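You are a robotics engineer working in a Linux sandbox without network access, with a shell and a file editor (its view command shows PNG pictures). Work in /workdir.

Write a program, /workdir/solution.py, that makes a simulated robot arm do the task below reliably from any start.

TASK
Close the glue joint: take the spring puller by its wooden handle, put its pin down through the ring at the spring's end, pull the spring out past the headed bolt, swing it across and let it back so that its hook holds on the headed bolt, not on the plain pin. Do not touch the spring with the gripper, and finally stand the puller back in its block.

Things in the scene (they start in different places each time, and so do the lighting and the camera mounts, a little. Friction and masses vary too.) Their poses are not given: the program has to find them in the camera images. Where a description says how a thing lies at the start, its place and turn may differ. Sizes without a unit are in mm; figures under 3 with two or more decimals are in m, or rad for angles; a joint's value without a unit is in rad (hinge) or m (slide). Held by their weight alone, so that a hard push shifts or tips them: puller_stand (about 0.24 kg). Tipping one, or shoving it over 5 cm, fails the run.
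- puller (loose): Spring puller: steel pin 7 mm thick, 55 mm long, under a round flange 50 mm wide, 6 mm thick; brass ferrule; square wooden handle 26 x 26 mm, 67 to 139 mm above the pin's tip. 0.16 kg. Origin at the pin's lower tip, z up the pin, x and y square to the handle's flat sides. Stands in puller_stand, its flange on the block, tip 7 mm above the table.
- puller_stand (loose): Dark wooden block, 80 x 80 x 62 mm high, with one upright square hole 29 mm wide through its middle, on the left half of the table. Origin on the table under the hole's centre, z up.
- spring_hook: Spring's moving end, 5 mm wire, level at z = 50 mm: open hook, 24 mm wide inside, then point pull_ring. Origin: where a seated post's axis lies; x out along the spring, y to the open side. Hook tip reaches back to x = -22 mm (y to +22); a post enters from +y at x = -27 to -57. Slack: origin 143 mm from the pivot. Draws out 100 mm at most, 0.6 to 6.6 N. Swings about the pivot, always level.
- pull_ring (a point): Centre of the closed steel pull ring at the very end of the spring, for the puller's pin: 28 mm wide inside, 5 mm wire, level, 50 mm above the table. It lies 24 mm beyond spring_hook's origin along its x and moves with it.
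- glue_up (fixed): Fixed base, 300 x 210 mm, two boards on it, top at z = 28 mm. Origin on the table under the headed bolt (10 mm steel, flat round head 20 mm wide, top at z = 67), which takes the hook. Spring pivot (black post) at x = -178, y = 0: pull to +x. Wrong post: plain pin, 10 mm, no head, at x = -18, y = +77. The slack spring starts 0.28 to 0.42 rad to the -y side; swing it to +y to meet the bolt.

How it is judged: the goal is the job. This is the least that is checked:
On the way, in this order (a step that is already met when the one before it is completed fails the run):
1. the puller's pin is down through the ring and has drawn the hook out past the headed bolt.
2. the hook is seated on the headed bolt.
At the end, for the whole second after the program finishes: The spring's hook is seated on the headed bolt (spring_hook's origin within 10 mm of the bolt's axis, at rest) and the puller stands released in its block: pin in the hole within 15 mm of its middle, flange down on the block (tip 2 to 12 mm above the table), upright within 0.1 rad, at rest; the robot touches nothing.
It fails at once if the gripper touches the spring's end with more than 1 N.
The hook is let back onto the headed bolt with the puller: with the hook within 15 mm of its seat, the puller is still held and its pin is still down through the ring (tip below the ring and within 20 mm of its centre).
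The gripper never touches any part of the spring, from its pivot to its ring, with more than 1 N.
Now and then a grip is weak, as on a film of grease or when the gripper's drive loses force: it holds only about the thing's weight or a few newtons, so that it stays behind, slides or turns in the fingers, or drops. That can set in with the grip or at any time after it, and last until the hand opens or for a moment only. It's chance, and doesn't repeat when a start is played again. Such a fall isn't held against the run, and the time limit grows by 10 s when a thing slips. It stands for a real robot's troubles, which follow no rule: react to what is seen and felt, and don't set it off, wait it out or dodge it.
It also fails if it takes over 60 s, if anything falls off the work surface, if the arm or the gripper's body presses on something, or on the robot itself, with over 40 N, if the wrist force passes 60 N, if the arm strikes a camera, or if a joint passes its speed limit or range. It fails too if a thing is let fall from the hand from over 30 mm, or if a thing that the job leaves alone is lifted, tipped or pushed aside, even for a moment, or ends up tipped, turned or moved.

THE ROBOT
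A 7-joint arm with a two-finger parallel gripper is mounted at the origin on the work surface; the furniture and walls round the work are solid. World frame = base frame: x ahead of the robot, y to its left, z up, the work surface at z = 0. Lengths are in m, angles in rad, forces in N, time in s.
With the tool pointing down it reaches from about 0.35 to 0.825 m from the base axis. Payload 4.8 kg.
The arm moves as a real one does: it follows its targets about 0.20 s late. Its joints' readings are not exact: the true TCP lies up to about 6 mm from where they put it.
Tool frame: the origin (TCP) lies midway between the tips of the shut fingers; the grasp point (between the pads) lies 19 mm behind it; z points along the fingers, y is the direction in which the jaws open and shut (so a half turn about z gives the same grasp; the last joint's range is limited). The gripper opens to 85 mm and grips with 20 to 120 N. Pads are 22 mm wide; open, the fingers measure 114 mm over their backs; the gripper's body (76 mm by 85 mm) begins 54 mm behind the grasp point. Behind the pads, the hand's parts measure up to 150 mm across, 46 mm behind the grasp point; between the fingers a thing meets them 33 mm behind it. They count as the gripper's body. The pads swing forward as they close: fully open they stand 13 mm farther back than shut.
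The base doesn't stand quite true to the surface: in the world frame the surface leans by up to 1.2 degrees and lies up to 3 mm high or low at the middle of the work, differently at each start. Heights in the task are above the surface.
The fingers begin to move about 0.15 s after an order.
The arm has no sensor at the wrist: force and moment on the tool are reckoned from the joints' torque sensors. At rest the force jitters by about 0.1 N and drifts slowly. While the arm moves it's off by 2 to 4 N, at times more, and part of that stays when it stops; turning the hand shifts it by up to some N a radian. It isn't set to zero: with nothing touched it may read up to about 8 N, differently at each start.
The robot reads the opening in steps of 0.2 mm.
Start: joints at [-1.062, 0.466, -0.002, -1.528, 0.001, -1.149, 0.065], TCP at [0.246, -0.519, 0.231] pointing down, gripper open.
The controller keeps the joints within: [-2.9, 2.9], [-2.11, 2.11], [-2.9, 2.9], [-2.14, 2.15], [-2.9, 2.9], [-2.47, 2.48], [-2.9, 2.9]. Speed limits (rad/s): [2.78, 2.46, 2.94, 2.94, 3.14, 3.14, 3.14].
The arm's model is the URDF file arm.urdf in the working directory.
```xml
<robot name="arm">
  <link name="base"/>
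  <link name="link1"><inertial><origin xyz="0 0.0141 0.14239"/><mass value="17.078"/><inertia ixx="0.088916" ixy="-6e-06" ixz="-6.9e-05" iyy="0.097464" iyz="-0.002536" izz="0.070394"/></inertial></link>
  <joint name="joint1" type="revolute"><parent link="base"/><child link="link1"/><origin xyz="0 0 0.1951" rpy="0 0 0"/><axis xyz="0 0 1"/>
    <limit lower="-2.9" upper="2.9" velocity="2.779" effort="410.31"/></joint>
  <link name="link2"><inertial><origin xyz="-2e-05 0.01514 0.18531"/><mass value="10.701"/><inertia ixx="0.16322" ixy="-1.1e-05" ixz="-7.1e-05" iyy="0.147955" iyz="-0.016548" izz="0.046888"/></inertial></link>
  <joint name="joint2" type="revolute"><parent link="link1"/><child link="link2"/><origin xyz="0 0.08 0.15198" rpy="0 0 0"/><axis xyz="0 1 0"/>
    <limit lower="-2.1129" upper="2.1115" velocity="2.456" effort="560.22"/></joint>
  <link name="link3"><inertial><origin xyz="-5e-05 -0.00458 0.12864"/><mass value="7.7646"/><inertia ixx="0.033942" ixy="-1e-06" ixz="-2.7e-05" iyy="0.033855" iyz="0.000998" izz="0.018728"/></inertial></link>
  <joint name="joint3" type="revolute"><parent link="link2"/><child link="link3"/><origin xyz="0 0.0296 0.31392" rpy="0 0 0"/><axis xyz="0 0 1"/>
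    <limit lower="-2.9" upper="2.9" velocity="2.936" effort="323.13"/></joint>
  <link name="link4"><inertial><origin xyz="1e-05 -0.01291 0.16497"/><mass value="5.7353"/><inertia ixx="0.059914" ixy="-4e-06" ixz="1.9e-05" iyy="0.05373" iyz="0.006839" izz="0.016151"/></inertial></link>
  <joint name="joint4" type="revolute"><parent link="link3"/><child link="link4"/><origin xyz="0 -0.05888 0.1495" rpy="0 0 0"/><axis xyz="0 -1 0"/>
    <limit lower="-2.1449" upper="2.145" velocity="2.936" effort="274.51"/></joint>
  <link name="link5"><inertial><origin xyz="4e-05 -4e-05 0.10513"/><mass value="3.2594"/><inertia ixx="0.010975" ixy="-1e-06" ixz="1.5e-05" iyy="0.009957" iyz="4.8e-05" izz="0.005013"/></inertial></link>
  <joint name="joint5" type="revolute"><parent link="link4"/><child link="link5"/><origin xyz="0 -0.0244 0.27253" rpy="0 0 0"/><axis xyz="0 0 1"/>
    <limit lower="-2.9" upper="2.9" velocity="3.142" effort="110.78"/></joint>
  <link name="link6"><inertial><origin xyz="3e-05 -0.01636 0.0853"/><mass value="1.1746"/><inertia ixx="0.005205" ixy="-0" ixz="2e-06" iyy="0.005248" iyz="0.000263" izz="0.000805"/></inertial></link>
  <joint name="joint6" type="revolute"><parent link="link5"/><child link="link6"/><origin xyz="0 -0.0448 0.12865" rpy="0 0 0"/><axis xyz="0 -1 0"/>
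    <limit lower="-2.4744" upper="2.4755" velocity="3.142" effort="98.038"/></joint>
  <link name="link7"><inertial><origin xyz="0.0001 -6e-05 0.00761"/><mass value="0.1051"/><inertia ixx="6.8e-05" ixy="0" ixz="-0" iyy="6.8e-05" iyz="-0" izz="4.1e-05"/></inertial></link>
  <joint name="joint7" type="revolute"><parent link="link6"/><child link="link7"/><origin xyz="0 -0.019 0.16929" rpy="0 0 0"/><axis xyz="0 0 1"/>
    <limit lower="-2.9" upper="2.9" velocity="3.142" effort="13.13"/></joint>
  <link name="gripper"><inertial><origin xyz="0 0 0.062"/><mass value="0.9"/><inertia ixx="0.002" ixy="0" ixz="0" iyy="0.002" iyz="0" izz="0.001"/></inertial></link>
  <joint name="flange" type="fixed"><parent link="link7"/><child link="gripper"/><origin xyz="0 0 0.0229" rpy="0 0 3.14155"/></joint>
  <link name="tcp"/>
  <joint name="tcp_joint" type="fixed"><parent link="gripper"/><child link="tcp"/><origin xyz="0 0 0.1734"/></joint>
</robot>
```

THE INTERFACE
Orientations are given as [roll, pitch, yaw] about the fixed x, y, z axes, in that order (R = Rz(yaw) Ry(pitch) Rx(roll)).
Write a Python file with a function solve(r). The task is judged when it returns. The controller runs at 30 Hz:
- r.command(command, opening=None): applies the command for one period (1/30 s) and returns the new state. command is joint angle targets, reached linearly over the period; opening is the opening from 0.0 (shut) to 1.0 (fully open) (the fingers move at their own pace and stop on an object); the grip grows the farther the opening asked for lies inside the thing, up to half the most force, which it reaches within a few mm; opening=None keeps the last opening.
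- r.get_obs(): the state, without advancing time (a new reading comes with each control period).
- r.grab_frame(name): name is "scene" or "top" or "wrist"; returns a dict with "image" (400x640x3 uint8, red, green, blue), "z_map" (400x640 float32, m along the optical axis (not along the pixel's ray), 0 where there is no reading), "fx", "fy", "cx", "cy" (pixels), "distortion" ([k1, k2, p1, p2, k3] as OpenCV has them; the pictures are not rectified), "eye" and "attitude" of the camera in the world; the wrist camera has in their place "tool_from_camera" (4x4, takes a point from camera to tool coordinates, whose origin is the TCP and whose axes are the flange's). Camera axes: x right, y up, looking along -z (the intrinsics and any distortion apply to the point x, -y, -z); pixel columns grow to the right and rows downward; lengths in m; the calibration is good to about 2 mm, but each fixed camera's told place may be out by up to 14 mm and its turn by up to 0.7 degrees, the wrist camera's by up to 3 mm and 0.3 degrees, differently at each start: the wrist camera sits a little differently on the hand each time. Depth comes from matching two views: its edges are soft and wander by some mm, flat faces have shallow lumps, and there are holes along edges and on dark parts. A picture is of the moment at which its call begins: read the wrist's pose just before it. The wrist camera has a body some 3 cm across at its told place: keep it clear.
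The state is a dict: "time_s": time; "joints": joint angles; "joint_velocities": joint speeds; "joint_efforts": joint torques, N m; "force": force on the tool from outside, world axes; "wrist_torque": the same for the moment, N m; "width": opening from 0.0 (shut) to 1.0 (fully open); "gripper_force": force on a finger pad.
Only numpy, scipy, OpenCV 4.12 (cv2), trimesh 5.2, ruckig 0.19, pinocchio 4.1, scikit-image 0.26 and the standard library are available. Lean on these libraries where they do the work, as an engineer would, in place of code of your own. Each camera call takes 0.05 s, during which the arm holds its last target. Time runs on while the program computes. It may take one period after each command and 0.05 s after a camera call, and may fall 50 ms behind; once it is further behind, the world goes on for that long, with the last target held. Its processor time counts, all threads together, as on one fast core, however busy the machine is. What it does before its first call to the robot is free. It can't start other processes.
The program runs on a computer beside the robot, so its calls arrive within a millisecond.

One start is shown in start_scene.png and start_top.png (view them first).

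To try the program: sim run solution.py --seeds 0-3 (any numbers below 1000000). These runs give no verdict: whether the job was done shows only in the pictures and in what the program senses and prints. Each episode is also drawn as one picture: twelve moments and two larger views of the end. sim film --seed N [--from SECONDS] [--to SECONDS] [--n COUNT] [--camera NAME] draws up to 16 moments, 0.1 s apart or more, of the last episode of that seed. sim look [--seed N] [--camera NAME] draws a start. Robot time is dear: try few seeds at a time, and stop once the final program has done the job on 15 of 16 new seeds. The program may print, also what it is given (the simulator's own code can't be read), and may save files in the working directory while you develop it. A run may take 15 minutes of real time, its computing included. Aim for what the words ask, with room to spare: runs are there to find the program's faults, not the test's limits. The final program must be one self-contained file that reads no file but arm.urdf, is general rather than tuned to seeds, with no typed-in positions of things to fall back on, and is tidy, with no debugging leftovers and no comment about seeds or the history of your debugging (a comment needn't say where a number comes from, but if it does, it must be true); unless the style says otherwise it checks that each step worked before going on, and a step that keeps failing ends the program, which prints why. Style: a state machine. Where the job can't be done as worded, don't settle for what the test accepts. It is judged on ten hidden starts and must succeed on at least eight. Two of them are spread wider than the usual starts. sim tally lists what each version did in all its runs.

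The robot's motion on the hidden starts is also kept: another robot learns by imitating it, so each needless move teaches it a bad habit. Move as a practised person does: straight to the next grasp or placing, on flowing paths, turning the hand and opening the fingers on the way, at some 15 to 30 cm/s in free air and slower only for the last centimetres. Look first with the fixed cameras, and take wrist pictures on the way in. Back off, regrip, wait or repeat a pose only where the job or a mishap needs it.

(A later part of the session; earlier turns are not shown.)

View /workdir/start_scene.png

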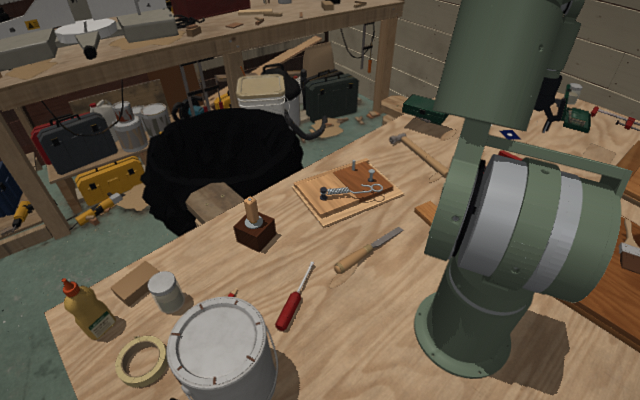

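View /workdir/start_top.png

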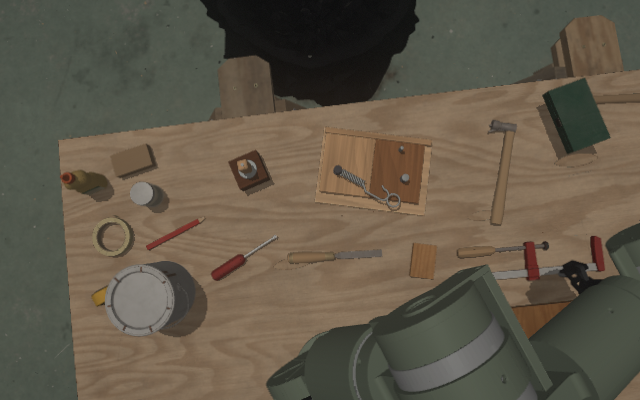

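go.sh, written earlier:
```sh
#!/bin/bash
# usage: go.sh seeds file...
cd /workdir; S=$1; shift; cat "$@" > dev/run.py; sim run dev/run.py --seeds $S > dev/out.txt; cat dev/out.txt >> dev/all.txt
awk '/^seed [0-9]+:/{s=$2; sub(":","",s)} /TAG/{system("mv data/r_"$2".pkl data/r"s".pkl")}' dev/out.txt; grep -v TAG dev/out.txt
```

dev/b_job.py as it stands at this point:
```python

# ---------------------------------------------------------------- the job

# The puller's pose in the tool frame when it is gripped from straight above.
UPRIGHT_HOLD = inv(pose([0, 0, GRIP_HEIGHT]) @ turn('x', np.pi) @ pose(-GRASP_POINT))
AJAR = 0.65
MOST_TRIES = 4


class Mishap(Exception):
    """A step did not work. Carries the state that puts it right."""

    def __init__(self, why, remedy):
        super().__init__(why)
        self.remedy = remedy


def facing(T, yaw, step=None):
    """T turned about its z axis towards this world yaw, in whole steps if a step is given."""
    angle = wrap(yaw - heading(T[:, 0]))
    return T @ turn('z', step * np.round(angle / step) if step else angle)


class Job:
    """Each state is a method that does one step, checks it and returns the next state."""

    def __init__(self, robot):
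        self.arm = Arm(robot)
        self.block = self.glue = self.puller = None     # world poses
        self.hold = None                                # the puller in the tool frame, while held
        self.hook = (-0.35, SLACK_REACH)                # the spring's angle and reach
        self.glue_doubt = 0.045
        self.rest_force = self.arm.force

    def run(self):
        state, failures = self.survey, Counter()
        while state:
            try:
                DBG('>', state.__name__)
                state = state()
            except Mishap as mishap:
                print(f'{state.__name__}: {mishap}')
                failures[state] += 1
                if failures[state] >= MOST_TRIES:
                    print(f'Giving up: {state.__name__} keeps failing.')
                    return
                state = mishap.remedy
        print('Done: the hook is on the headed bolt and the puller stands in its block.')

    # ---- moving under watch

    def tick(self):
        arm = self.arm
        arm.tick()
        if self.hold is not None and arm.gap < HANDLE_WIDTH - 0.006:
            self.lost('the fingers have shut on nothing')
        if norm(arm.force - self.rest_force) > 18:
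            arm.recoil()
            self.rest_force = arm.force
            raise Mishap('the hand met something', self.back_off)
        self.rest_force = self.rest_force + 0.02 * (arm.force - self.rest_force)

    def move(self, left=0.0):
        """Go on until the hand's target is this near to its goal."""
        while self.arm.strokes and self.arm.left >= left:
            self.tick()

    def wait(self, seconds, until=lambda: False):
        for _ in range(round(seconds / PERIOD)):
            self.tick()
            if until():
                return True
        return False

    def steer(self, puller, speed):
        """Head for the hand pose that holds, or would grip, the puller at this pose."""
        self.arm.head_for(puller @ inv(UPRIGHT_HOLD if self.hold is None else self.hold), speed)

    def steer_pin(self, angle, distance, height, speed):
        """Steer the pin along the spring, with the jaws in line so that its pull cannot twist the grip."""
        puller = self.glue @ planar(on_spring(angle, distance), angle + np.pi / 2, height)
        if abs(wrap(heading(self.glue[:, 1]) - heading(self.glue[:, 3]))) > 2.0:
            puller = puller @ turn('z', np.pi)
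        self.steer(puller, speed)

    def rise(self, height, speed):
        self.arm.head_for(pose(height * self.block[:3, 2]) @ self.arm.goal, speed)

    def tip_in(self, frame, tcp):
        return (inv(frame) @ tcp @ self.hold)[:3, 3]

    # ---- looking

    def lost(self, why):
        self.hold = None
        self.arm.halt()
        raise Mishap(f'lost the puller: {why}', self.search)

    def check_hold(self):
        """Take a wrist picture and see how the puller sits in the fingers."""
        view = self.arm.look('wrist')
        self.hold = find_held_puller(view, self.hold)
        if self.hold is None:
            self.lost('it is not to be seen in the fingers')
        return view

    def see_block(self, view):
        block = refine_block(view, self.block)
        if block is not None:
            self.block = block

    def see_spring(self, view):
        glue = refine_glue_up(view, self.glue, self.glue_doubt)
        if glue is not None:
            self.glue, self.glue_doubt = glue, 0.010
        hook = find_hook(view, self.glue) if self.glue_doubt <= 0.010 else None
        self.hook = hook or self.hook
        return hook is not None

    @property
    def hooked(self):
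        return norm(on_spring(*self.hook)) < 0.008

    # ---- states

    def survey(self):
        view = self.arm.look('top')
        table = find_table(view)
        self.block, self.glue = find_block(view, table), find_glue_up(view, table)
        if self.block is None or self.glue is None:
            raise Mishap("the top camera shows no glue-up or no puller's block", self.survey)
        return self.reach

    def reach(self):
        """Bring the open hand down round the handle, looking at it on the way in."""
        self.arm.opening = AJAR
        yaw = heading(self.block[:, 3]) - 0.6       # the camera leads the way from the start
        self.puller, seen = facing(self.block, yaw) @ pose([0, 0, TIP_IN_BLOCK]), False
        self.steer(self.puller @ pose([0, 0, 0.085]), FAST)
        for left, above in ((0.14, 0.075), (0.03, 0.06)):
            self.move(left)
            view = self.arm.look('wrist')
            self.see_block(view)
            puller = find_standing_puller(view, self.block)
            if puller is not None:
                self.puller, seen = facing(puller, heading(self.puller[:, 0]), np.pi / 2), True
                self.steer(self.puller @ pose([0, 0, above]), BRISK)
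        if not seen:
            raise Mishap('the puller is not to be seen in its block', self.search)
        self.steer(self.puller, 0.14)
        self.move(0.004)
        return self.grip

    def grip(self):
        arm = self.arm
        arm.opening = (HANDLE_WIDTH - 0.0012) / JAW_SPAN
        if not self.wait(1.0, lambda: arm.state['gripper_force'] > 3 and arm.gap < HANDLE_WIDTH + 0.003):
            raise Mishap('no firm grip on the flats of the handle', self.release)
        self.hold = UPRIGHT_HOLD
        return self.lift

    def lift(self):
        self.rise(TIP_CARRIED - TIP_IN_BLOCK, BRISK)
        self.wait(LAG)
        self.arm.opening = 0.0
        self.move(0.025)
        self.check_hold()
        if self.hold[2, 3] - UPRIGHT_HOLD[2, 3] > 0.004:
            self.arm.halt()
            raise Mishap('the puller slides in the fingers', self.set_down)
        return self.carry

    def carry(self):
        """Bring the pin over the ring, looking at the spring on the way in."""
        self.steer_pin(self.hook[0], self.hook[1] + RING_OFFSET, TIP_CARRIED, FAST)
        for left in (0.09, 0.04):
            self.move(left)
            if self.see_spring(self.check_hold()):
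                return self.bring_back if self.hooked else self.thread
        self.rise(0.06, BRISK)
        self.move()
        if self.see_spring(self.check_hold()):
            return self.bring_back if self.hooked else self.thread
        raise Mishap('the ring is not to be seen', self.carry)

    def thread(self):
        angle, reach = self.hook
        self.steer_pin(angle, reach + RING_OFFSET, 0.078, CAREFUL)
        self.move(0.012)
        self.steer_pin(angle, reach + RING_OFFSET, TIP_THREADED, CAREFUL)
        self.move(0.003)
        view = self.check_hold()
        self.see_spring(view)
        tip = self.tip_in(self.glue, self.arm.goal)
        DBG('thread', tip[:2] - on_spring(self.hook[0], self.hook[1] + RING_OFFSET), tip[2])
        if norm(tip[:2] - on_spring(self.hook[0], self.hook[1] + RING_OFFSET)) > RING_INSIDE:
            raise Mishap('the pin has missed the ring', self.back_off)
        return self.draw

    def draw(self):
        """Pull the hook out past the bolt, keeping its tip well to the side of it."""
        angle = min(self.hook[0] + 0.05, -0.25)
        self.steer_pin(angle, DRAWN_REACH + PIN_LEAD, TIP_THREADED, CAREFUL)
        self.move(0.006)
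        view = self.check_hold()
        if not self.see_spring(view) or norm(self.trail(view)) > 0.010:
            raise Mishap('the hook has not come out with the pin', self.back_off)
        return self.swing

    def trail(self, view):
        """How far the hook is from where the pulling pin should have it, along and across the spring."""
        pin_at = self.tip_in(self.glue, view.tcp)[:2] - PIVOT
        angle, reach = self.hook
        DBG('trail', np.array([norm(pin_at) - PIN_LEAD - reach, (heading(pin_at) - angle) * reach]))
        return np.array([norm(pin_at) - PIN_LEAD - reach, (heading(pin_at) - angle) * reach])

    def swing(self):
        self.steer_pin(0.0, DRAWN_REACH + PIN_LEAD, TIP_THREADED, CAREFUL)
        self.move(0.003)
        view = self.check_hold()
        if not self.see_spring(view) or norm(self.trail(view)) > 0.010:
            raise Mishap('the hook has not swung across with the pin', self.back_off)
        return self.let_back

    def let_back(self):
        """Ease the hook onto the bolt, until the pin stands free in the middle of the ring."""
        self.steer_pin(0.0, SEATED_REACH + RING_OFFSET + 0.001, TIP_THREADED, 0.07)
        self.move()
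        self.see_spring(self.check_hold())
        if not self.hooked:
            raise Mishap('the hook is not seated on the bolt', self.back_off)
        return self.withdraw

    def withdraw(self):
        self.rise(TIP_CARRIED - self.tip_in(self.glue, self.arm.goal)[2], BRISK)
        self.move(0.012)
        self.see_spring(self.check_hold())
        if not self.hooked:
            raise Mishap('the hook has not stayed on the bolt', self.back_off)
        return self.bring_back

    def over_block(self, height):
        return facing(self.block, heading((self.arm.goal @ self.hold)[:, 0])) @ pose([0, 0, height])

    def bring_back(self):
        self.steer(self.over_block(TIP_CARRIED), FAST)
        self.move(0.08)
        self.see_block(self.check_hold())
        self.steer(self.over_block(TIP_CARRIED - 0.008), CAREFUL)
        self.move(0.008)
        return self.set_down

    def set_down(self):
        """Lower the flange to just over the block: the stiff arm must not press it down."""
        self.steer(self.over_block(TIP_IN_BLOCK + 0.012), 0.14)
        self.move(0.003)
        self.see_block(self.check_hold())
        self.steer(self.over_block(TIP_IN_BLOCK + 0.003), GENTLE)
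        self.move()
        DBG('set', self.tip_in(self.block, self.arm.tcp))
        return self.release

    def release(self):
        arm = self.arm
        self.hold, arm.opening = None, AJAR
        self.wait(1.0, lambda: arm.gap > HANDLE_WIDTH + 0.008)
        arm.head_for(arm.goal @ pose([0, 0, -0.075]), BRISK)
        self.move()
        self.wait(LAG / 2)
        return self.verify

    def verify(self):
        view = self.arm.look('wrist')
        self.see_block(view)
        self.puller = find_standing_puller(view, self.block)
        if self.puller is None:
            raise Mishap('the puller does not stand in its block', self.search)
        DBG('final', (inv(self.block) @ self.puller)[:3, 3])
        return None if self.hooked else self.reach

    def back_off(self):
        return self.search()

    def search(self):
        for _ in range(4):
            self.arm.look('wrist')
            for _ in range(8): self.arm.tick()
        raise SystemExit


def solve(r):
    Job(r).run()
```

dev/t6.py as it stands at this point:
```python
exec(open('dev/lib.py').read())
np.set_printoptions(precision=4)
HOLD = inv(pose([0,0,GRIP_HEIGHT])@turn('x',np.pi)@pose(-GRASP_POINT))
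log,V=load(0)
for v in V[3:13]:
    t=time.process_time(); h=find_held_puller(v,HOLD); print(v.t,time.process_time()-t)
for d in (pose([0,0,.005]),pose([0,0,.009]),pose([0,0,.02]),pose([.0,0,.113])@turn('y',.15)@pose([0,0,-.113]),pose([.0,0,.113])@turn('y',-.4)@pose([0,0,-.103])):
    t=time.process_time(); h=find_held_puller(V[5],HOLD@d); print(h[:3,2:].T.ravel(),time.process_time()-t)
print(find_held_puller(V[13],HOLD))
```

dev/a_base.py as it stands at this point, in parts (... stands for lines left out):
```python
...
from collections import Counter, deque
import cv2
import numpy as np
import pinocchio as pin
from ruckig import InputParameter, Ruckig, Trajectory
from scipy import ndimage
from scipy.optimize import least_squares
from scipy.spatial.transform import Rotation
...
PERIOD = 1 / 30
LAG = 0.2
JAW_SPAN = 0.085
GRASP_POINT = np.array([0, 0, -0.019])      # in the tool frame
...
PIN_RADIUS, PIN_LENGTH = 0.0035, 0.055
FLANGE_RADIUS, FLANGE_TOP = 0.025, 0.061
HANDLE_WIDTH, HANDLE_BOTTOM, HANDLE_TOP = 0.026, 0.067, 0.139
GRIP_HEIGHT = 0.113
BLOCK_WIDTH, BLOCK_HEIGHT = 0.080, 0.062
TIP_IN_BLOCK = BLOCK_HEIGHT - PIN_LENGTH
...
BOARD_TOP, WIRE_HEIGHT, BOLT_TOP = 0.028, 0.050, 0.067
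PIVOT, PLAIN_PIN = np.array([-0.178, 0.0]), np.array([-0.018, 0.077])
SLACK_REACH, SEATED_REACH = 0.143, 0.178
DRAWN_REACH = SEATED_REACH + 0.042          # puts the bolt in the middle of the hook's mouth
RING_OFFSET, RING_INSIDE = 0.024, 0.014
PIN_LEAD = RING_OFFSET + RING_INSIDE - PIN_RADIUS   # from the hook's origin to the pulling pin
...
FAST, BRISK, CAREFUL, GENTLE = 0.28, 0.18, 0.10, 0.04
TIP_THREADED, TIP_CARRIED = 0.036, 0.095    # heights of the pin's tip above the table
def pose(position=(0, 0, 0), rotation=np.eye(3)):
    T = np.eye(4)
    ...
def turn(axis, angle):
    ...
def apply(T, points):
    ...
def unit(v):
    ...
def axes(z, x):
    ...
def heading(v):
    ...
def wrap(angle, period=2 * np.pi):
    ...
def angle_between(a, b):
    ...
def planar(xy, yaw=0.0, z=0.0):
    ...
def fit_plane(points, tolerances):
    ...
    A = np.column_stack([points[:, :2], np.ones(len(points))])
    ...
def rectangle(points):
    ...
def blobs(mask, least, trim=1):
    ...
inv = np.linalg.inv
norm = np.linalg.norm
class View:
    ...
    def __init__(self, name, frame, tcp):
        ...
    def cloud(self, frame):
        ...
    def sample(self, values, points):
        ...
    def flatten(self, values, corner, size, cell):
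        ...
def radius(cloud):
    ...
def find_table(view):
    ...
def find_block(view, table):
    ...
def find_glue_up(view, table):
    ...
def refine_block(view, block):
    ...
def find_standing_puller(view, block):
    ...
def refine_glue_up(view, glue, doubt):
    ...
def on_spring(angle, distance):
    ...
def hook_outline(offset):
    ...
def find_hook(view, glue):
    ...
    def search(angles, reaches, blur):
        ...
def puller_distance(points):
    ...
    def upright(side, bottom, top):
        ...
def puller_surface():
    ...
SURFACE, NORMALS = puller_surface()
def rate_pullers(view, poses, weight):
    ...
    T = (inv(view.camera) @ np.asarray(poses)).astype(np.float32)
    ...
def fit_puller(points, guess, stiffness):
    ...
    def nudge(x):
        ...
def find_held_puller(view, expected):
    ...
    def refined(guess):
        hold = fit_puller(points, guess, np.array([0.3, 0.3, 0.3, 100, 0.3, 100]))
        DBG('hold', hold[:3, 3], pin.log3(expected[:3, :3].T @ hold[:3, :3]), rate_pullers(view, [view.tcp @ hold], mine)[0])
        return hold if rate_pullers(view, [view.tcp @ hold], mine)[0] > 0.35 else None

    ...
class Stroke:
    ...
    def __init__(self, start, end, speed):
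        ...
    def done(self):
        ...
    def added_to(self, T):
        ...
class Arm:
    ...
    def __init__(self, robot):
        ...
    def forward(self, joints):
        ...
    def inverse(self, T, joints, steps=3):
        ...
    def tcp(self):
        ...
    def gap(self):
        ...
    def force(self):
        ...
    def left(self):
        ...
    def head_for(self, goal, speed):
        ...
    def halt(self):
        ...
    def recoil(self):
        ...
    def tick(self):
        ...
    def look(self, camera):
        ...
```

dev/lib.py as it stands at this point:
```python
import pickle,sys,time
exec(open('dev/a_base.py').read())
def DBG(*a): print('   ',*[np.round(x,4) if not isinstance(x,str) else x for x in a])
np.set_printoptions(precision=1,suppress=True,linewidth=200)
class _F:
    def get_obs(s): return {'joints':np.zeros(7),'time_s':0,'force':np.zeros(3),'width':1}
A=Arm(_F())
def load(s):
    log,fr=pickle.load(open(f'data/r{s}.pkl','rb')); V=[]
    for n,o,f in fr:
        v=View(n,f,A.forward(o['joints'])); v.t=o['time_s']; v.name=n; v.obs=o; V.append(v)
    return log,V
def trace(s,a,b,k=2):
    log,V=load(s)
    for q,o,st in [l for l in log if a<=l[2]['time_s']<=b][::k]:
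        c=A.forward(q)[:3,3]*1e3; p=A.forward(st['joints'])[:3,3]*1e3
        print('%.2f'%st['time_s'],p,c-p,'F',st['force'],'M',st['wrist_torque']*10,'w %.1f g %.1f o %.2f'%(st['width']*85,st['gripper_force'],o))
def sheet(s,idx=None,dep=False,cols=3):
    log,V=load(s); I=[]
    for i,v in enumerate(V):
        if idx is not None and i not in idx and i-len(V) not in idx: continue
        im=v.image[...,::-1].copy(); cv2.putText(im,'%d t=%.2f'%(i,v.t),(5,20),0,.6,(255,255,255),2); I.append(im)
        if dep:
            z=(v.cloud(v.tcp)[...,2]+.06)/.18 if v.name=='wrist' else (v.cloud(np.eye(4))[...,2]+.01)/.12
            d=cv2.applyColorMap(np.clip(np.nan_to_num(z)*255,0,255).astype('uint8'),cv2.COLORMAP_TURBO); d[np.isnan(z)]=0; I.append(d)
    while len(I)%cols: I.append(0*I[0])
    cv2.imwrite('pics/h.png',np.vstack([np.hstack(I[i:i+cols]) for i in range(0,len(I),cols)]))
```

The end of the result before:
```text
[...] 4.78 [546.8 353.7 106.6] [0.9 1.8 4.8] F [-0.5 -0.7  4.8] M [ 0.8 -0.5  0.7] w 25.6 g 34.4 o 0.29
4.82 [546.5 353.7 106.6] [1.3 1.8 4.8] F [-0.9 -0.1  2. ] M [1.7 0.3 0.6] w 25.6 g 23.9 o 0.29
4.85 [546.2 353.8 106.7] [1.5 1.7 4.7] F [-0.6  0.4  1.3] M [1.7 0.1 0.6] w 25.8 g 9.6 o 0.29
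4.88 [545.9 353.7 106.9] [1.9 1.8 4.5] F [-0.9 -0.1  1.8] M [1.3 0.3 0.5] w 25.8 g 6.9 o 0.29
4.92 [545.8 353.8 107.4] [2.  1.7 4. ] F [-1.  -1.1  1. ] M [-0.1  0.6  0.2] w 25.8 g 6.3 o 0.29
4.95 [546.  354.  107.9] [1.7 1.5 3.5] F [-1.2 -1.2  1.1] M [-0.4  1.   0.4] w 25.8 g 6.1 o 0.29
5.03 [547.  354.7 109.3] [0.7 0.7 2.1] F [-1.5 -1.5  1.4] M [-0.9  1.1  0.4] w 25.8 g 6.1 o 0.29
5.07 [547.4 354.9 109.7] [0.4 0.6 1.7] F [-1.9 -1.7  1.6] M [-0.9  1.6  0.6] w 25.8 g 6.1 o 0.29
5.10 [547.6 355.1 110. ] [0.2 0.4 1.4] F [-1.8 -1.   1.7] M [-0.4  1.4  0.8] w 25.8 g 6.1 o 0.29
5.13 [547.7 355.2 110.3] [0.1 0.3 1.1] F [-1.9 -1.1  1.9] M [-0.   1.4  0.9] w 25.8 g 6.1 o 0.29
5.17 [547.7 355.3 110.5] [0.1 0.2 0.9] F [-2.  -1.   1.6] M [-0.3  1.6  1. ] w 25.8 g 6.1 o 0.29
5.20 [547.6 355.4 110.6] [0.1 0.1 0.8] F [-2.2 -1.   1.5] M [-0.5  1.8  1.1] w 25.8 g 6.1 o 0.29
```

```bash
cd /workdir; python - <<'E'
s=open('dev/b_job.py').read()
s=s.replace("""        self.steer(self.puller, 0.14)
        self.move(0.004)""","""        self.steer(self.puller @ pose([0, 0, -0.002]), 0.14)
        self.move()""")
s=s.replace("""0.0012) / JAW_SPAN
""","""0.0012) / JAW_SPAN
        self.rise(0.005, 0.015)
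""")
open('dev/b_job.py','w').write(s)
E
dev/go.sh 4,7 dev/a_base.py dev/b_job.py dev/rec.py | grep -v 'drawn';python -c "
exec(open('dev/lib.py').read()); trace(4,4.5,5.3,1); trace(7,4.5,5.2,1)"
```

```text
seed 4: ran (17.9 s)
  peaks (forces smoothed over 0.04 s; joint_speed as a share of its limit): {'wrist_N': 5.98, 'joint_speed': 0.23}
  printed:
     0.00 > survey
     0.05 > reach
     4.45 > grip
     4.82 > lift
     5.47 hold [0.0026 0.0004 0.0928] [ 0.     -0.0021 -0.    ] 0.6579
     5.47 > carry
     7.32 hold [0.0028 0.0013 0.0928] [ 0.    -0.001 -0.   ] 0.6053
     7.32 hook -0.335 0.143 0.8911
     7.32 > thread
     8.23 hold [0.0028 0.0004 0.0929] [ 0.     -0.0007 -0.    ] 0.6316
     8.23 hook -0.335 0.145 0.4237
     8.23 thread [-0.0047  0.0018] 0.0353
     8.23 > draw
     9.28 hold [0.0033 0.0004 0.0928] [ 0.     -0.0039 -0.    ] 0.6579
     9.28 hook -0.293 0.2 0.5472
     9.28 trail [-0.0008  0.0003]
     9.28 > swing
    10.17 hold [0.0028 0.0007 0.0929] [ 0.      0.0036 -0.    ] 0.6053
    10.17 hook -0.065 0.2185 0.5578
    10.17 trail [-0.     -0.0006]
    10.17 > let_back
    11.22 hold [0.0025 0.0006 0.0929] [ 0.      0.0031 -0.    ] 0.6842
    11.22 hook 0.007 0.18 0.471
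    11.22 > withdraw
    11.77 hold [0.0027 0.0018 0.0928] [ 0.     -0.0011 -0.    ] 0.5263
    11.77 hook 0.007 0.1795 0.5686
    11.77 > bring_back
    13.82 hold [0.0035 0.001  0.0929] [ 0.     -0.0082 -0.    ] 0.6316
    14.05 > set_down
    14.80 hold [0.0027 0.001  0.0929] [ 0.      0.0071 -0.    ] 0.6316
    15.23 set [-0.0012 -0.0001  0.0152]
    15.23 > release
    16.40 > verify
    16.45 final [0.0017 0.0014 0.007 ]
    Done: the hook is on the headed bolt and the puller stands in its block.
seed 7: ran (17.1 s)
  peaks (forces smoothed over 0.04 s; joint_speed as a share of its limit): {'wrist_N': 5.57, 'joint_speed': 0.33}
  printed:
     0.00 > survey
     0.05 > reach
     4.38 > grip
     4.75 > lift
     5.40 hold [0.0037 0.001  0.0919] [ 0.     -0.0111 -0.    ] 0.6316
     5.40 > carry
     6.85 hold [ 0.0037 -0.0034  0.0919] [-0.      0.0016  0.    ] 0.3947
     6.85 hook -0.38 0.143 0.8632
     6.85 > thread
     7.77 hold [0.0038 0.001  0.0919] [ 0.     -0.0017  0.    ] 0.4211
     7.77 hook -0.38 0.145 0.5333
     7.77 thread [-0.0004  0.0002] 0.0353
     7.77 > draw
     8.78 hold [0.0044 0.0009 0.0921] [ 0.     -0.0043 -0.    ] 0.5526
     8.78 hook -0.335 0.201 0.5361
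     8.78 trail [0.0001 0.0006]
     8.78 > swing
     9.80 hold [0.0039 0.0002 0.0919] [ 0.     0.004 -0.   ] 0.6053
     9.80 hook -0.059 0.217 0.5522
     9.80 trail [-0.001   0.0004]
     9.80 > let_back
    10.82 hold [ 0.0037 -0.0006  0.0919] [0.     0.0015 0.    ] 0.6316
    10.82 hook 0.004 0.181 0.4954
    10.82 > withdraw
    11.37 hold [0.0033 0.0001 0.0919] [0.     0.0037 0.    ] 0.6053
    11.37 hook 0.004 0.18 0.5655
    11.37 > bring_back
    13.02 hold [ 0.0042 -0.0029  0.0919] [ 0.     -0.0075 -0.    ] 0.5
    13.25 > set_down
    14.00 hold [ 0.0031 -0.0023  0.0919] [-0.      0.0086  0.    ] 0.6842
    14.43 set [ 0.0014 -0.0011  0.0152]
    14.43 > release
    15.60 > verify
    15.65 final [ 0.     -0.0031  0.007 ]
    Done: the hook is on the headed bolt and the puller stands in its block.
2 run
4.52 [610.6 363.6  98.8] [ 0.6  0.4 -3.1] F [ 0.7 -1.5 -1.1] M [-1.9 -1.2  0.9] w 55.2 g 0.0 o 0.29
4.55 [610.7 363.1  97.3] [ 0.5  0.8 -1.1] F [ 0.9 -0.7 -1.2] M [-0.7 -1.6  0.7] w 55.2 g 0.0 o 0.29
4.58 [610.9 362.7  96.3] [0.3 1.2 0.4] F [ 0.5 -0.1 -0.7] M [ 0.  -0.9  0.2] w 55.2 g 0.0 o 0.29
4.62 [611.  362.3  95.8] [0.2 1.6 1.4] F [ 0.6 -0.3 -0.4] M [-0.6 -0.9  0.5] w 53.8 g 0.0 o 0.29
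4.65 [611.1 362.   95.7] [0.2 2.  2. ] F [ 1.2 -0.6 -0.2] M [-0.7 -1.6  0.5] w 49.3 g 0.0 o 0.29
4.68 [610.5 361.9  95.5] [0.7 2.1 2.7] F [ 1.5 -0.5 -1.4] M [-0.1 -2.4  0.7] w 44.5 g 0.0 o 0.29
4.72 [609.7 361.9  95.3] [1.5 2.  3.5] F [ 1.1 -0.3 -0.8] M [-0.  -2.1  0.6] w 39.6 g 0.0 o 0.29
4.75 [608.8 362.   95. ] [2.4 2.  4.2] F [ 0.9 -0.5  0.6] M [-1.1 -1.   0.6] w 34.6 g 0.0 o 0.29
4.78 [608.2 362.   94.8] [3.1 1.9 4.9] F [ 1.1 -1.4 -0.2] M [-2.1 -1.9  1.2] w 29.6 g 0.0 o 0.29
4.82 [608.  362.1  95. ] [3.2 1.8 5.2] F [ 1.  -2.   3.5] M [-2.8 -1.   1.3] w 25.9 g 30.0 o 0.29
4.85 [608.2 362.3  95.3] [3.  1.6 5.2] F [ 0.7 -1.6 -2.4] M [-2.4 -1.2  1.2] w 25.8 g 41.0 o 0.29
4.88 [608.8 362.6  95.9] [2.5 1.3 4.9] F [ 1.6 -1.2 -2. ] M [-1.6 -2.6  1.2] w 25.8 g 41.1 o 0.29
4.92 [609.4 363.   96.5] [1.9 0.9 4.9] F [ 2.3 -0.5 -2.6] M [-0.6 -3.8  1. ] w 25.8 g 41.1 o 0.29
4.95 [610.1 363.5  97.2] [1.2 0.4 5.5] F [ 0.7 -0.7 -2.5] M [-0.9 -1.4  0.6] w 25.8 g 41.1 o 0.29
4.98 [610.7 363.9  97.9] [0.6 0.  6.9] F [ 0.8 -1.  -2.6] M [-1.2 -1.6  0.7] w 25.8 g 41.1 o 0.29
5.02 [611.2 364.2  98.4] [ 0.1 -0.3  9.4] F [ 1.3 -0.2 -3.6] M [ 0.4 -2.6  0.6] w 25.8 g 41.1 o 0.29
5.05 [611.6 364.5  98.9] [-0.2 -0.7 12.7] F [ 1.5  0.2 -3.4] M [ 0.6 -2.5  0.4] w 25.8 g 41.1 o 0.00
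5.08 [611.4 364.5  99.5] [-0.  -0.7 16.9] F [ 1.1  0.6 -4.1] M [ 1.4 -2.3  0.1] w 25.8 g 41.1 o 0.00
5.12 [610.9 364.1 100.3] [ 0.5 -0.3 21.4] F [ 0.2 -0.3 -4.9] M [ 0.6 -1.2  0.1] w 25.8 g 41.1 o 0.00
5.15 [610.4 363.7 101.6] [ 1.1  0.  25.8] F [ 0.3  0.5 -5.2] M [ 1.7 -1.8 -0. ] w 25.8 g 41.1 o 0.00
5.18 [609.9 363.4 103.6] [ 1.7  0.3 29.7] F [ 1.1 -0.2 -4.1] M [ 0.3 -2.3  0.6] w 25.4 g 58.5 o 0.00
5.22 [609.6 363.2 106.5] [ 2.   0.5 32.9] F [ 1.8 -0.9 -3.9] M [-0.8 -3.2  1. ] w 25.4 g 58.4 o 0.00
5.25 [609.5 363.  110.3] [ 2.2  0.6 35. ] F [-0.  -1.6 -3.5] M [-2.2 -0.3  0.8] w 25.4 g 58.4 o 0.00
5.28 [609.6 363.  115.1] [ 2.2  0.5 36.3] F [ 0.8 -2.2 -1.9] M [-3.6 -0.9  1.4] w 25.4 g 58.4 o 0.00
4.52 [548.1 354.4 104.9] [1.3 1.4 2.1] F [-0.4 -0.1  0.7] M [0.5 0.3 0.3] w 55.2 g 0.0 o 0.29
4.55 [548.4 353.9 104.8] [1.  1.8 2.7] F [-0.2  0.5  1.6] M [1.3 0.1 0.3] w 53.8 g 0.0 o 0.29
4.58 [548.5 353.4 104.6] [1.  2.4 3.3] F [-1.3  0.6  0.6] M [1.2 1.3 1.2] w 49.3 g 0.0 o 0.29
4.62 [548.  353.  104.4] [1.4 2.7 4.1] F [-0.6  0.9  0.7] M [1.7 0.6 0.9] w 44.5 g 0.0 o 0.29
4.65 [547.2 352.8 104.1] [2.2 2.9 4.8] F [-0.3  1.9  0.7] M [2.7 0.3 0.8] w 39.6 g 0.0 o 0.29
4.68 [546.4 352.7 103.9] [3.  2.9 5.6] F [-0.6  1.8 -0.2] M [2.3 0.7 0.8] w 34.6 g 0.0 o 0.29
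4.72 [546.  352.9 103.9] [3.4 2.8 6.1] F [-0.9  1.2  0.8] M [2.1 0.5 0.6] w 29.6 g 0.0 o 0.29
4.75 [546.1 353.2 104.2] [3.3 2.5 6.2] F [-1.4  1.5 -1. ] M [2.  1.9 0.8] w 25.6 g 17.6 o 0.29
4.78 [546.6 353.6 104.7] [2.8 2.  6. ] F [-1.5 -0.5  0.1] M [0.5 1.3 0.9] w 25.6 g 34.4 o 0.29
4.82 [547.2 354.2 105.4] [2.2 1.5 5.6] F [-1.4 -0.1  1.1] M [1.5 0.8 0.7] w 25.6 g 34.5 o 0.29
4.85 [547.9 354.7 106.2] [1.5 0.9 5.5] F [-1.1  0.4  0.2] M [1.3 0.9 0.8] w 25.6 g 34.5 o 0.29
4.88 [548.6 355.3 107. ] [0.8 0.3 5.9] F [-1.  -0.1  0.5] M [0.8 0.9 0.7] w 25.6 g 34.5 o 0.29
4.92 [549.2 355.7 107.9] [ 0.2 -0.2  7.2] F [-1.1 -1.1 -0.7] M [-0.8  1.2  0.3] w 25.6 g 34.5 o 0.29
4.95 [549.7 356.1 108.7] [-0.3 -0.7  9.3] F [-1.4 -1.4 -0.6] M [-1.2  1.5  0.5] w 25.6 g 34.5 o 0.29
4.98 [549.9 356.4 109.6] [-0.6 -1.  12.3] F [-1.5 -0.8 -0.6] M [-0.5  1.6  0.8] w 25.6 g 34.5 o 0.00
5.02 [549.7 356.2 110.6] [-0.5 -0.9 16. ] F [-1.4 -1.   0.1] M [-0.   1.2  0.7] w 25.6 g 34.5 o 0.00
5.05 [549.3 355.8 111.9] [-0.1 -0.7 20. ] F [-1.6 -2.3 -0.6] M [-1.9  1.5  0.3] w 25.6 g 34.5 o 0.00
5.08 [548.9 355.5 113.7] [ 0.3 -0.5 24. ] F [-1.4 -1.1 -0. ] M [-0.3  1.3  0.5] w 25.6 g 34.5 o 0.00
5.12 [548.5 355.2 116. ] [ 0.6 -0.3 27.7] F [-2.  -0.1 -0.5] M [0.8 1.9 1.2] w 25.2 g 59.0 o 0.00
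5.15 [548.2 354.9 119. ] [ 0.9 -0.2 30.7] F [-2.1 -0.8 -1. ] M [-0.2  2.1  1.1] w 25.2 g 59.0 o 0.00
5.18 [548.  354.7 122.8] [ 1.  -0.2 32.9] F [-2.5 -0.3 -2.8] M [-0.7  3.   1.4] w 25.2 g 59.0 o 0.00
```

```bash
cd /workdir; python - <<'E'
s=open('dev/b_job.py').read()
s=s.replace("""        arm.opening = (HANDLE_WIDTH - 0.0012) / JAW_SPAN
        self.rise(0.005, 0.015)
""","""        self.rise(0.005, 0.012)
        self.wait(2 * PERIOD)
        arm.opening = (HANDLE_WIDTH - 0.0012) / JAW_SPAN
""")
s=s.replace("""        DBG('set',""","""        self.wait(2 * LAG, lambda: self.tip_in(self.block, self.arm.tcp)[2] < TIP_IN_BLOCK + 0.0045)
        DBG('set',""")
s=s.replace("TIP_IN_BLOCK + 0.003), GENTLE","TIP_IN_BLOCK + 0.0025), GENTLE")
open('dev/b_job.py','w').write(s)
s=open('dev/a_base.py').read()
s=s.replace("""np.array([0.3, 0.3, 0.3, 100, 0.3, 100]))
""","""np.array([0.3, 100, 0.3, 100, 0.3, 100]))
        local = apply(inv(hold), points)
        across = local[(abs(local[:, 2] - FLANGE_TOP) < 0.004) & (radius(local) < FLANGE_RADIUS + 0.007), 1]
        if len(across) > 50:
            low, high = np.percentile(across, [1, 99])
            if abs(high - low - 2 * FLANGE_RADIUS) < 0.005:
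                hold = hold @ pose([0, (low + high) / 2, 0])
""")
open('dev/a_base.py','w').write(s)
s=open('dev/rec.py').read()
s=s.replace("        tag=","        g=[(round(st['gripper_force']),round(st['time_s'],2)) for q,o,st in R.log if o==0]; print('grip min',min(g,default=0))\n        tag=")
open('dev/rec.py','w').write(s)
E
dev/go.sh 10-21 dev/a_base.py dev/b_job.py dev/rec.py | grep -v 'drawn\|> \| hook -\?0\|trail\|printed' | awk '/ hold /{h=$0; n++; if(n==1)print; next} /^seed/{n=0} / set /{print h} {print}'
```

```text
seed 10: ran (16.47 s)
  peaks (forces smoothed over 0.04 s; joint_speed as a share of its limit): {'wrist_N': 9.61, 'joint_speed': 0.31}
     5.07 hold [-0.0009 -0.0028  0.0946] [ 0.     -0.0016 -0.    ] 0.5526
     7.20 thread [-0.0028  0.0001] 0.0354
    13.23 hold [-0.0019 -0.0028  0.0944] [0.     0.0023 0.    ] 0.6316
    13.80 set [ 0.     -0.0005  0.0108]
    15.02 final [-0.0017  0.0008  0.007 ]
    Done: the hook is on the headed bolt and the puller stands in its block.
    grip min (36, 4.65)
seed 11: ran (17.03 s)
  peaks (forces smoothed over 0.04 s; joint_speed as a share of its limit): {'wrist_N': 7.91, 'joint_speed': 0.29}
     5.33 hold [-0.0007  0.0001  0.0939] [ 0.      0.0005 -0.    ] 0.6579
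     7.57 thread [-0.002 -0.   ] 0.0358
    13.77 hold [-0.001   0.0005  0.0939] [-0.      0.0019 -0.    ] 0.6579
    14.37 set [0.0022 0.0003 0.0113]
    15.58 final [-0.0015  0.0007  0.007 ]
    Done: the hook is on the headed bolt and the puller stands in its block.
    grip min (34, 4.92)
seed 12: ran (18.57 s)
  peaks (forces smoothed over 0.04 s; joint_speed as a share of its limit): {'wrist_N': 5.95, 'joint_speed': 0.23}
     5.67 hold [ 0.0025 -0.001   0.0913] [ 0.     -0.0091 -0.    ] 0.7105
     8.50 thread [-0.0035  0.001 ] 0.0349
    15.30 hold [ 0.0015 -0.0009  0.0913] [0.     0.0002 0.    ] 0.6579
    15.90 set [0.0009 0.0009 0.0113]
    17.12 final [-0.0008 -0.0013  0.007 ]
    Done: the hook is on the headed bolt and the puller stands in its block.
    grip min (35, 5.25)
seed 13: ran (16.23 s)
  peaks (forces smoothed over 0.04 s; joint_speed as a share of its limit): {'wrist_N': 5.95, 'joint_speed': 0.19}
     5.03 hold [0.0014 0.0008 0.094 ] [-0.     -0.0042  0.    ] 0.6579
     7.00 thread [-0.0043  0.0012] 0.0355
    13.00 hold [0.0011 0.0005 0.094 ] [-0.      0.0034  0.    ] 0.6842
    13.57 set [-0.0007  0.001   0.0114]
    14.78 final [-0.0001  0.003   0.007 ]
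    Done: the hook is on the headed bolt and the puller stands in its block.
    grip min (34, 4.62)
seed 14: ran (17.27 s)
  peaks (forces smoothed over 0.04 s; joint_speed as a share of its limit): {'wrist_N': 5.98, 'joint_speed': 0.4}
     5.00 hold [-0.0016  0.      0.0951] [-0.     -0.0043 -0.    ] 0.6579
     7.67 thread [-0.0037  0.0018] 0.0363
    14.03 hold [-0.0021  0.0005  0.095 ] [-0.      0.0024  0.    ] 0.6842
    14.60 set [ 0.0009 -0.0018  0.0103]
    15.82 final [ 0.0023 -0.0006  0.007 ]
    Done: the hook is on the headed bolt and the puller stands in its block.
    grip min (35, 4.58)
seed 15: ran (16.37 s)
  peaks (forces smoothed over 0.04 s; joint_speed as a share of its limit): {'wrist_N': 5.96, 'joint_speed': 0.18}
     5.27 hold [ 0.0026 -0.0033  0.0914] [ 0.     -0.0021 -0.    ] 0.5526
     7.27 thread [-0.0031  0.0003] 0.0344
    13.10 hold [ 0.0018 -0.0039  0.0915] [-0.      0.0048 -0.    ] 0.7105
    13.70 set [0.0008 0.0012 0.0111]
    14.92 final [ 0.0021 -0.0003  0.007 ]
    Done: the hook is on the headed bolt and the puller stands in its block.
    grip min (34, 4.85)
seed 16: ran (18.53 s)
  peaks (forces smoothed over 0.04 s; joint_speed as a share of its limit): {'wrist_N': 5.66, 'joint_speed': 0.3}
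     5.50 hold [ 0.0014 -0.001   0.0954] [ 0.     -0.0068  0.    ] 0.6842
     8.53 thread [-0.0037  0.001 ] 0.0361
    15.27 hold [ 0.0014 -0.0008  0.0954] [-0.     -0.0042  0.    ] 0.6316
    15.87 set [ 0.0004 -0.0013  0.0109]
    17.08 final [0.0015 0.0006 0.007 ]
    Done: the hook is on the headed bolt and the puller stands in its block.
    grip min (34, 5.08)
seed 17: ran (16.9 s)
  peaks (forces smoothed over 0.04 s; joint_speed as a share of its limit): {'wrist_N': 8.37, 'joint_speed': 0.23}
     4.93 hold [-0.0012  0.      0.093 ] [-0.      0.0044 -0.    ] 0.5789
     7.30 thread [-0.003   0.0008] 0.0361
    13.67 hold [-0.001  -0.      0.0929] [ 0.      0.0012 -0.    ] 0.6053
    14.23 set [0.0002 0.0005 0.0108]
    15.45 final [ 0.0019 -0.0005  0.007 ]
    Done: the hook is on the headed bolt and the puller stands in its block.
    grip min (34, 4.52)
seed 18: ran (16.17 s)
  peaks (forces smoothed over 0.04 s; joint_speed as a share of its limit): {'wrist_N': 5.86, 'joint_speed': 0.36}
     5.17 hold [-0.0017 -0.0005  0.094 ] [-0.     -0.0017 -0.    ] 0.7105
     7.20 thread [-0.0024 -0.0009] 0.0355
    12.97 hold [-0.0018 -0.0003  0.0941] [-0.     -0.0038  0.    ] 0.6579
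    13.50 set [ 0.0023 -0.0027  0.0104]
    14.72 final [ 0.0035 -0.0025  0.007 ]
    Done: the hook is on the headed bolt and the puller stands in its block.
    grip min (41, 4.75)
seed 19: ran (18.1 s)
  peaks (forces smoothed over 0.04 s; joint_speed as a share of its limit): {'wrist_N': 5.65, 'joint_speed': 0.31}
     5.47 hold [ 0.0033 -0.      0.0932] [ 0.     -0.0158 -0.    ] 0.5789
     8.13 thread [-0.0062  0.0024] 0.0354
    14.80 hold [ 0.0029 -0.0018  0.0933] [-0.      0.0042 -0.    ] 0.6316
    15.43 set [ 0.0008 -0.      0.011 ]
    16.65 final [0.0004 0.0008 0.007 ]
    Done: the hook is on the headed bolt and the puller stands in its block.
    grip min (34, 5.05)
seed 20: ran (16.35 s)
  peaks (forces smoothed over 0.04 s; joint_speed as a share of its limit): {'wrist_N': 5.75, 'joint_speed': 0.43}
     4.83 hold [-0.0022 -0.0006  0.0951] [0.     0.0031 0.    ] 0.6579
     7.15 thread [-0.0031  0.0016] 0.0361
    13.12 hold [-0.002  -0.0007  0.0951] [-0.      0.0022 -0.    ] 0.6579
    13.68 set [0.0002 0.     0.0109]
    14.90 final [-0.0002  0.0002  0.007 ]
    Done: the hook is on the headed bolt and the puller stands in its block.
    grip min (34, 4.42)
seed 21: ran (17.5 s)
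  peaks (forces smoothed over 0.04 s; joint_speed as a share of its limit): {'wrist_N': 5.65, 'joint_speed': 0.33}
     5.33 hold [ 0.0029 -0.0004  0.0912] [-0.     -0.0016 -0.    ] 0.6842
     7.90 thread [-0.0029  0.0014] 0.0353
    14.23 hold [ 0.0008 -0.0008  0.0932] [-0.     -0.0032 -0.    ] 0.6757
    14.83 set [ 0.0006 -0.001   0.0106]
    16.05 final [-0.0004 -0.002   0.007 ]
    Done: the hook is on the headed bolt and the puller stands in its block.
    grip min (22, 5.15)
12 run
```

```bash
cd /workdir; grep -A45 '^seed 21:' dev/out.txt | grep hold; python -c "
exec(open('dev/lib.py').read()); trace(21,4.6,5.6,1)
for s in range(10,22):
  log,V=load(s); g=np.array([st['gripper_force'] for q,o,st in log if o==0][8:]); print(s,g.min(),g.max())
log,V=load(19)
t=np.array([l[2]['time_s'] for l in log]); p=np.array([A.forward(l[2]['joints'])[:3,3] for l in log]); v=norm(np.diff(p,axis=0),axis=1)/np.diff(t)
im=np.full((900,1700,3),255,'uint8'); cv2.polylines(im,[np.c_[t[1:]*100,390-v*1000].astype('i4')],False,(0,0,0)); cv2.line(im,(0,390),(1700,390),(0,0,255))
cv2.polylines(im,[np.c_[700-p[:,1]*1700,1000-p[:,2]*1700].astype('i4')],False,(255,0,0))
# wire overlay
v0=V[0]; tb=find_table(v0); g=find_glue_up(v0,tb); w=V[4]; g=refine_glue_up(w,g,.05); a,r=find_hook(w,g)
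C=g@planar(on_spring(a,r),a,.05)@pose([-.09,-.035,0]); o=w.flatten(w.image[...,::-1],C,(560,280),.00025).astype('uint8')
for z in hook_outline(0): cv2.circle(o,(int((z.real+.09)*4000),int((z.imag+.035)*4000)),2,(0,0,255),-1)
im[400:680,600:1160]=o
cv2.imwrite('pics/h.png',im)
"
```

View /workdir/pics/h.png

```text
     5.33 hold [ 0.0029 -0.0004  0.0912] [-0.     -0.0016 -0.    ] 0.6842
     6.95 hold [ 0.0031 -0.0004  0.0914] [ 0.     -0.0027 -0.    ] 0.6842
     7.90 hold [ 0.0028 -0.0004  0.0914] [-0.      0.0025 -0.    ] 0.6316
     8.95 hold [ 0.0018 -0.0005  0.0919] [-0.      0.0083 -0.    ] 0.7105
     9.87 hold [ 0.0007 -0.0005  0.0931] [ 0.      0.0101 -0.    ] 0.7027
    10.88 hold [ 0.0005 -0.0006  0.0931] [-0.      0.0006 -0.    ] 0.7027
    11.43 hold [ 0.0009 -0.0006  0.093 ] [ 0.     -0.0033 -0.    ] 0.6757
    13.25 hold [ 0.0005 -0.0006  0.0931] [-0.      0.0047 -0.    ] 0.7027
    14.23 hold [ 0.0008 -0.0008  0.0932] [-0.     -0.0032 -0.    ] 0.6757
4.62 [595.4 283.7  92.7] [3.9 2.1 5.6] F [-2.9  1.5  1. ] M [-1.2 -0.3 -2.1] w 34.6 g 0.0 o 0.29
4.65 [595.7 283.9  93.1] [3.7 1.9 5.6] F [-3.2  2.1  1.1] M [-1.9 -0.8 -3. ] w 29.6 g 0.0 o 0.29
4.68 [596.2 284.3  93.6] [3.1 1.6 5.5] F [-3.6  1.7 -1.8] M [-4.5 -3.4 -3.5] w 25.6 g 17.1 o 0.29
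4.72 [596.9 284.7  94.2] [2.4 1.2 5.2] F [-4.1  2.5 -2.1] M [-2.7 -4.7 -3.3] w 25.6 g 34.4 o 0.29
4.75 [597.6 285.1  94.9] [1.7 0.7 4.9] F [-3.   1.9 -2.6] M [-2.2 -5.1 -2.3] w 25.6 g 34.5 o 0.29
4.78 [598.2 285.5  95.4] [1.1 0.3 5. ] F [-2.9  3.  -2.8] M [-3.2 -5.7 -4.2] w 25.6 g 34.5 o 0.29
4.82 [598.7 285.8  96. ] [0.6 0.  5.7] F [-2.1  2.4 -3.2] M [-2.8 -5.1 -3.6] w 25.6 g 34.5 o 0.29
4.85 [599.2 286.1  96.6] [ 0.2 -0.2  7.2] F [-2.2  2.2 -2.8] M [-2.7 -4.3 -3.5] w 25.6 g 34.5 o 0.29
4.88 [599.5 286.4  97.2] [-0.1 -0.5  9.6] F [-1.7  2.4 -3. ] M [-3.  -4.  -3.8] w 25.6 g 34.5 o 0.29
4.92 [599.7 286.5  97.9] [-0.2 -0.6 12.7] F [-1.9  3.4 -3.2] M [-3.3 -5.7 -4.8] w 25.6 g 34.5 o 0.00
4.95 [599.5 286.3  98.8] [ 0.1 -0.4 16.5] F [-2.2  3.2 -2.6] M [-3.3 -3.8 -5. ] w 25.6 g 34.5 o 0.00
4.98 [599.1 286.  100.1] [ 0.6 -0.1 20.5] F [-2.7  3.  -3. ] M [-3.6 -4.3 -4.6] w 25.6 g 34.5 o 0.00
5.02 [598.7 285.8 101.9] [ 1.   0.1 24.5] F [-2.8  1.2 -3.3] M [-1.5 -4.6 -1.3] w 25.6 g 34.5 o 0.00
5.05 [598.4 285.6 104.3] [ 1.4  0.3 28. ] F [-3.1  1.2 -3.1] M [-1.3 -4.4 -1.1] w 25.6 g 30.7 o 0.00
5.08 [598.2 285.5 107.5] [ 1.7  0.5 30.9] F [-1.9  1.2 -3.3] M [-1.5 -3.  -1.6] w 25.6 g 24.2 o 0.00
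5.12 [598.1 285.5 111.4] [ 1.8  0.5 33. ] F [-1.3  1.1 -4. ] M [-1.7 -3.8 -1.6] w 25.6 g 22.5 o 0.00
5.15 [598.3 285.5 116.1] [ 1.8  0.5 34.3] F [-2.4  1.6 -2.5] M [-1.7 -2.5 -2. ] w 25.6 g 22.1 o 0.00
5.18 [598.6 285.6 121.5] [ 1.6  0.4 34.9] F [-2.6  1.  -2. ] M [-0.9 -1.7 -1.1] w 25.6 g 22.0 o 0.00
5.22 [599.  285.8 127.4] [ 1.2  0.3 34.8] F [-3.6  1.5 -1.2] M [-1.2 -1.8 -1.6] w 25.6 g 22.0 o 0.00
5.25 [599.6 286.  133.8] [ 0.7  0.1 34.1] F [-2.6  2.6 -2. ] M [-2.6 -2.7 -3.9] w 25.6 g 22.0 o 0.00
5.28 [600.2 286.2 140.4] [ 0.3 -0.1 35. ] F [-2.8  2.5 -2.6] M [-2.9 -4.4 -3.6] w 25.6 g 21.9 o 0.00
5.37 [601.2 286.5 157. ] [-0.8 -0.4 24.1] F [-2.1  0.  -3.1] M [-0.8 -5.2  0.6] w 25.6 g 21.9 o 0.00
5.40 [601.7 286.7 163.3] [-1.5 -1.4 21.6] F [-3.7  1.1 -1.1] M [-1.1 -3.7 -0.7] w 25.6 g 22.0 o 0.00
5.43 [602.3 286.9 169. ] [-2.5 -2.8 17.4] F [-3.3  1.2 -0.2] M [-0.5 -2.5 -0.5] w 25.6 g 22.0 o 0.00
5.47 [602.6 287.  173.9] [-3.5 -4.8 13.3] F [-3.2  2.2 -2.3] M [-2.5 -6.4 -2.6] w 25.6 g 22.0 o 0.00
5.50 [602.6 286.9 178.2] [-4.6 -7.5  9.4] F [-2.   2.1 -2.5] M [-2.3 -5.2 -2.8] w 25.6 g 22.0 o 0.00
5.53 [602.4 286.6 181.6] [ -5.8 -10.9   6.1] F [-1.3  2.9 -1.6] M [-2.8 -3.2 -4.3] w 25.6 g 21.9 o 0.00
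5.57 [602.1 286.1 184.1] [ -7.2 -14.9   3.7] F [-1.5  3.6 -0.7] M [-2.7 -1.7 -5.2] w 25.6 g 21.9 o 0.00
5.60 [601.6 285.1 185.8] [ -8.7 -19.1   2.2] F [-1.7  3.1 -2. ] M [-2.3 -4.1 -4. ] w 25.6 g 21.9 o 0.00
10 58.75332713127136 59.217374324798584
11 58.98476600646973 59.48030233383179
12 58.81765902042389 59.3859726190567
13 58.981141448020935 59.5846152305603
14 58.76858353614807 59.374051094055176
15 59.02598798274994 59.587894678115845
16 59.040260910987854 59.5634400844574
17 58.96961331367493 59.525765776634216
18 58.456724882125854 58.85721445083618
19 59.03370022773743 59.52825129032135
20 58.9893114566803 59.52285647392273
21 21.905983686447144 63.29143166542053
    hook -0.362 0.143 0.8425
```

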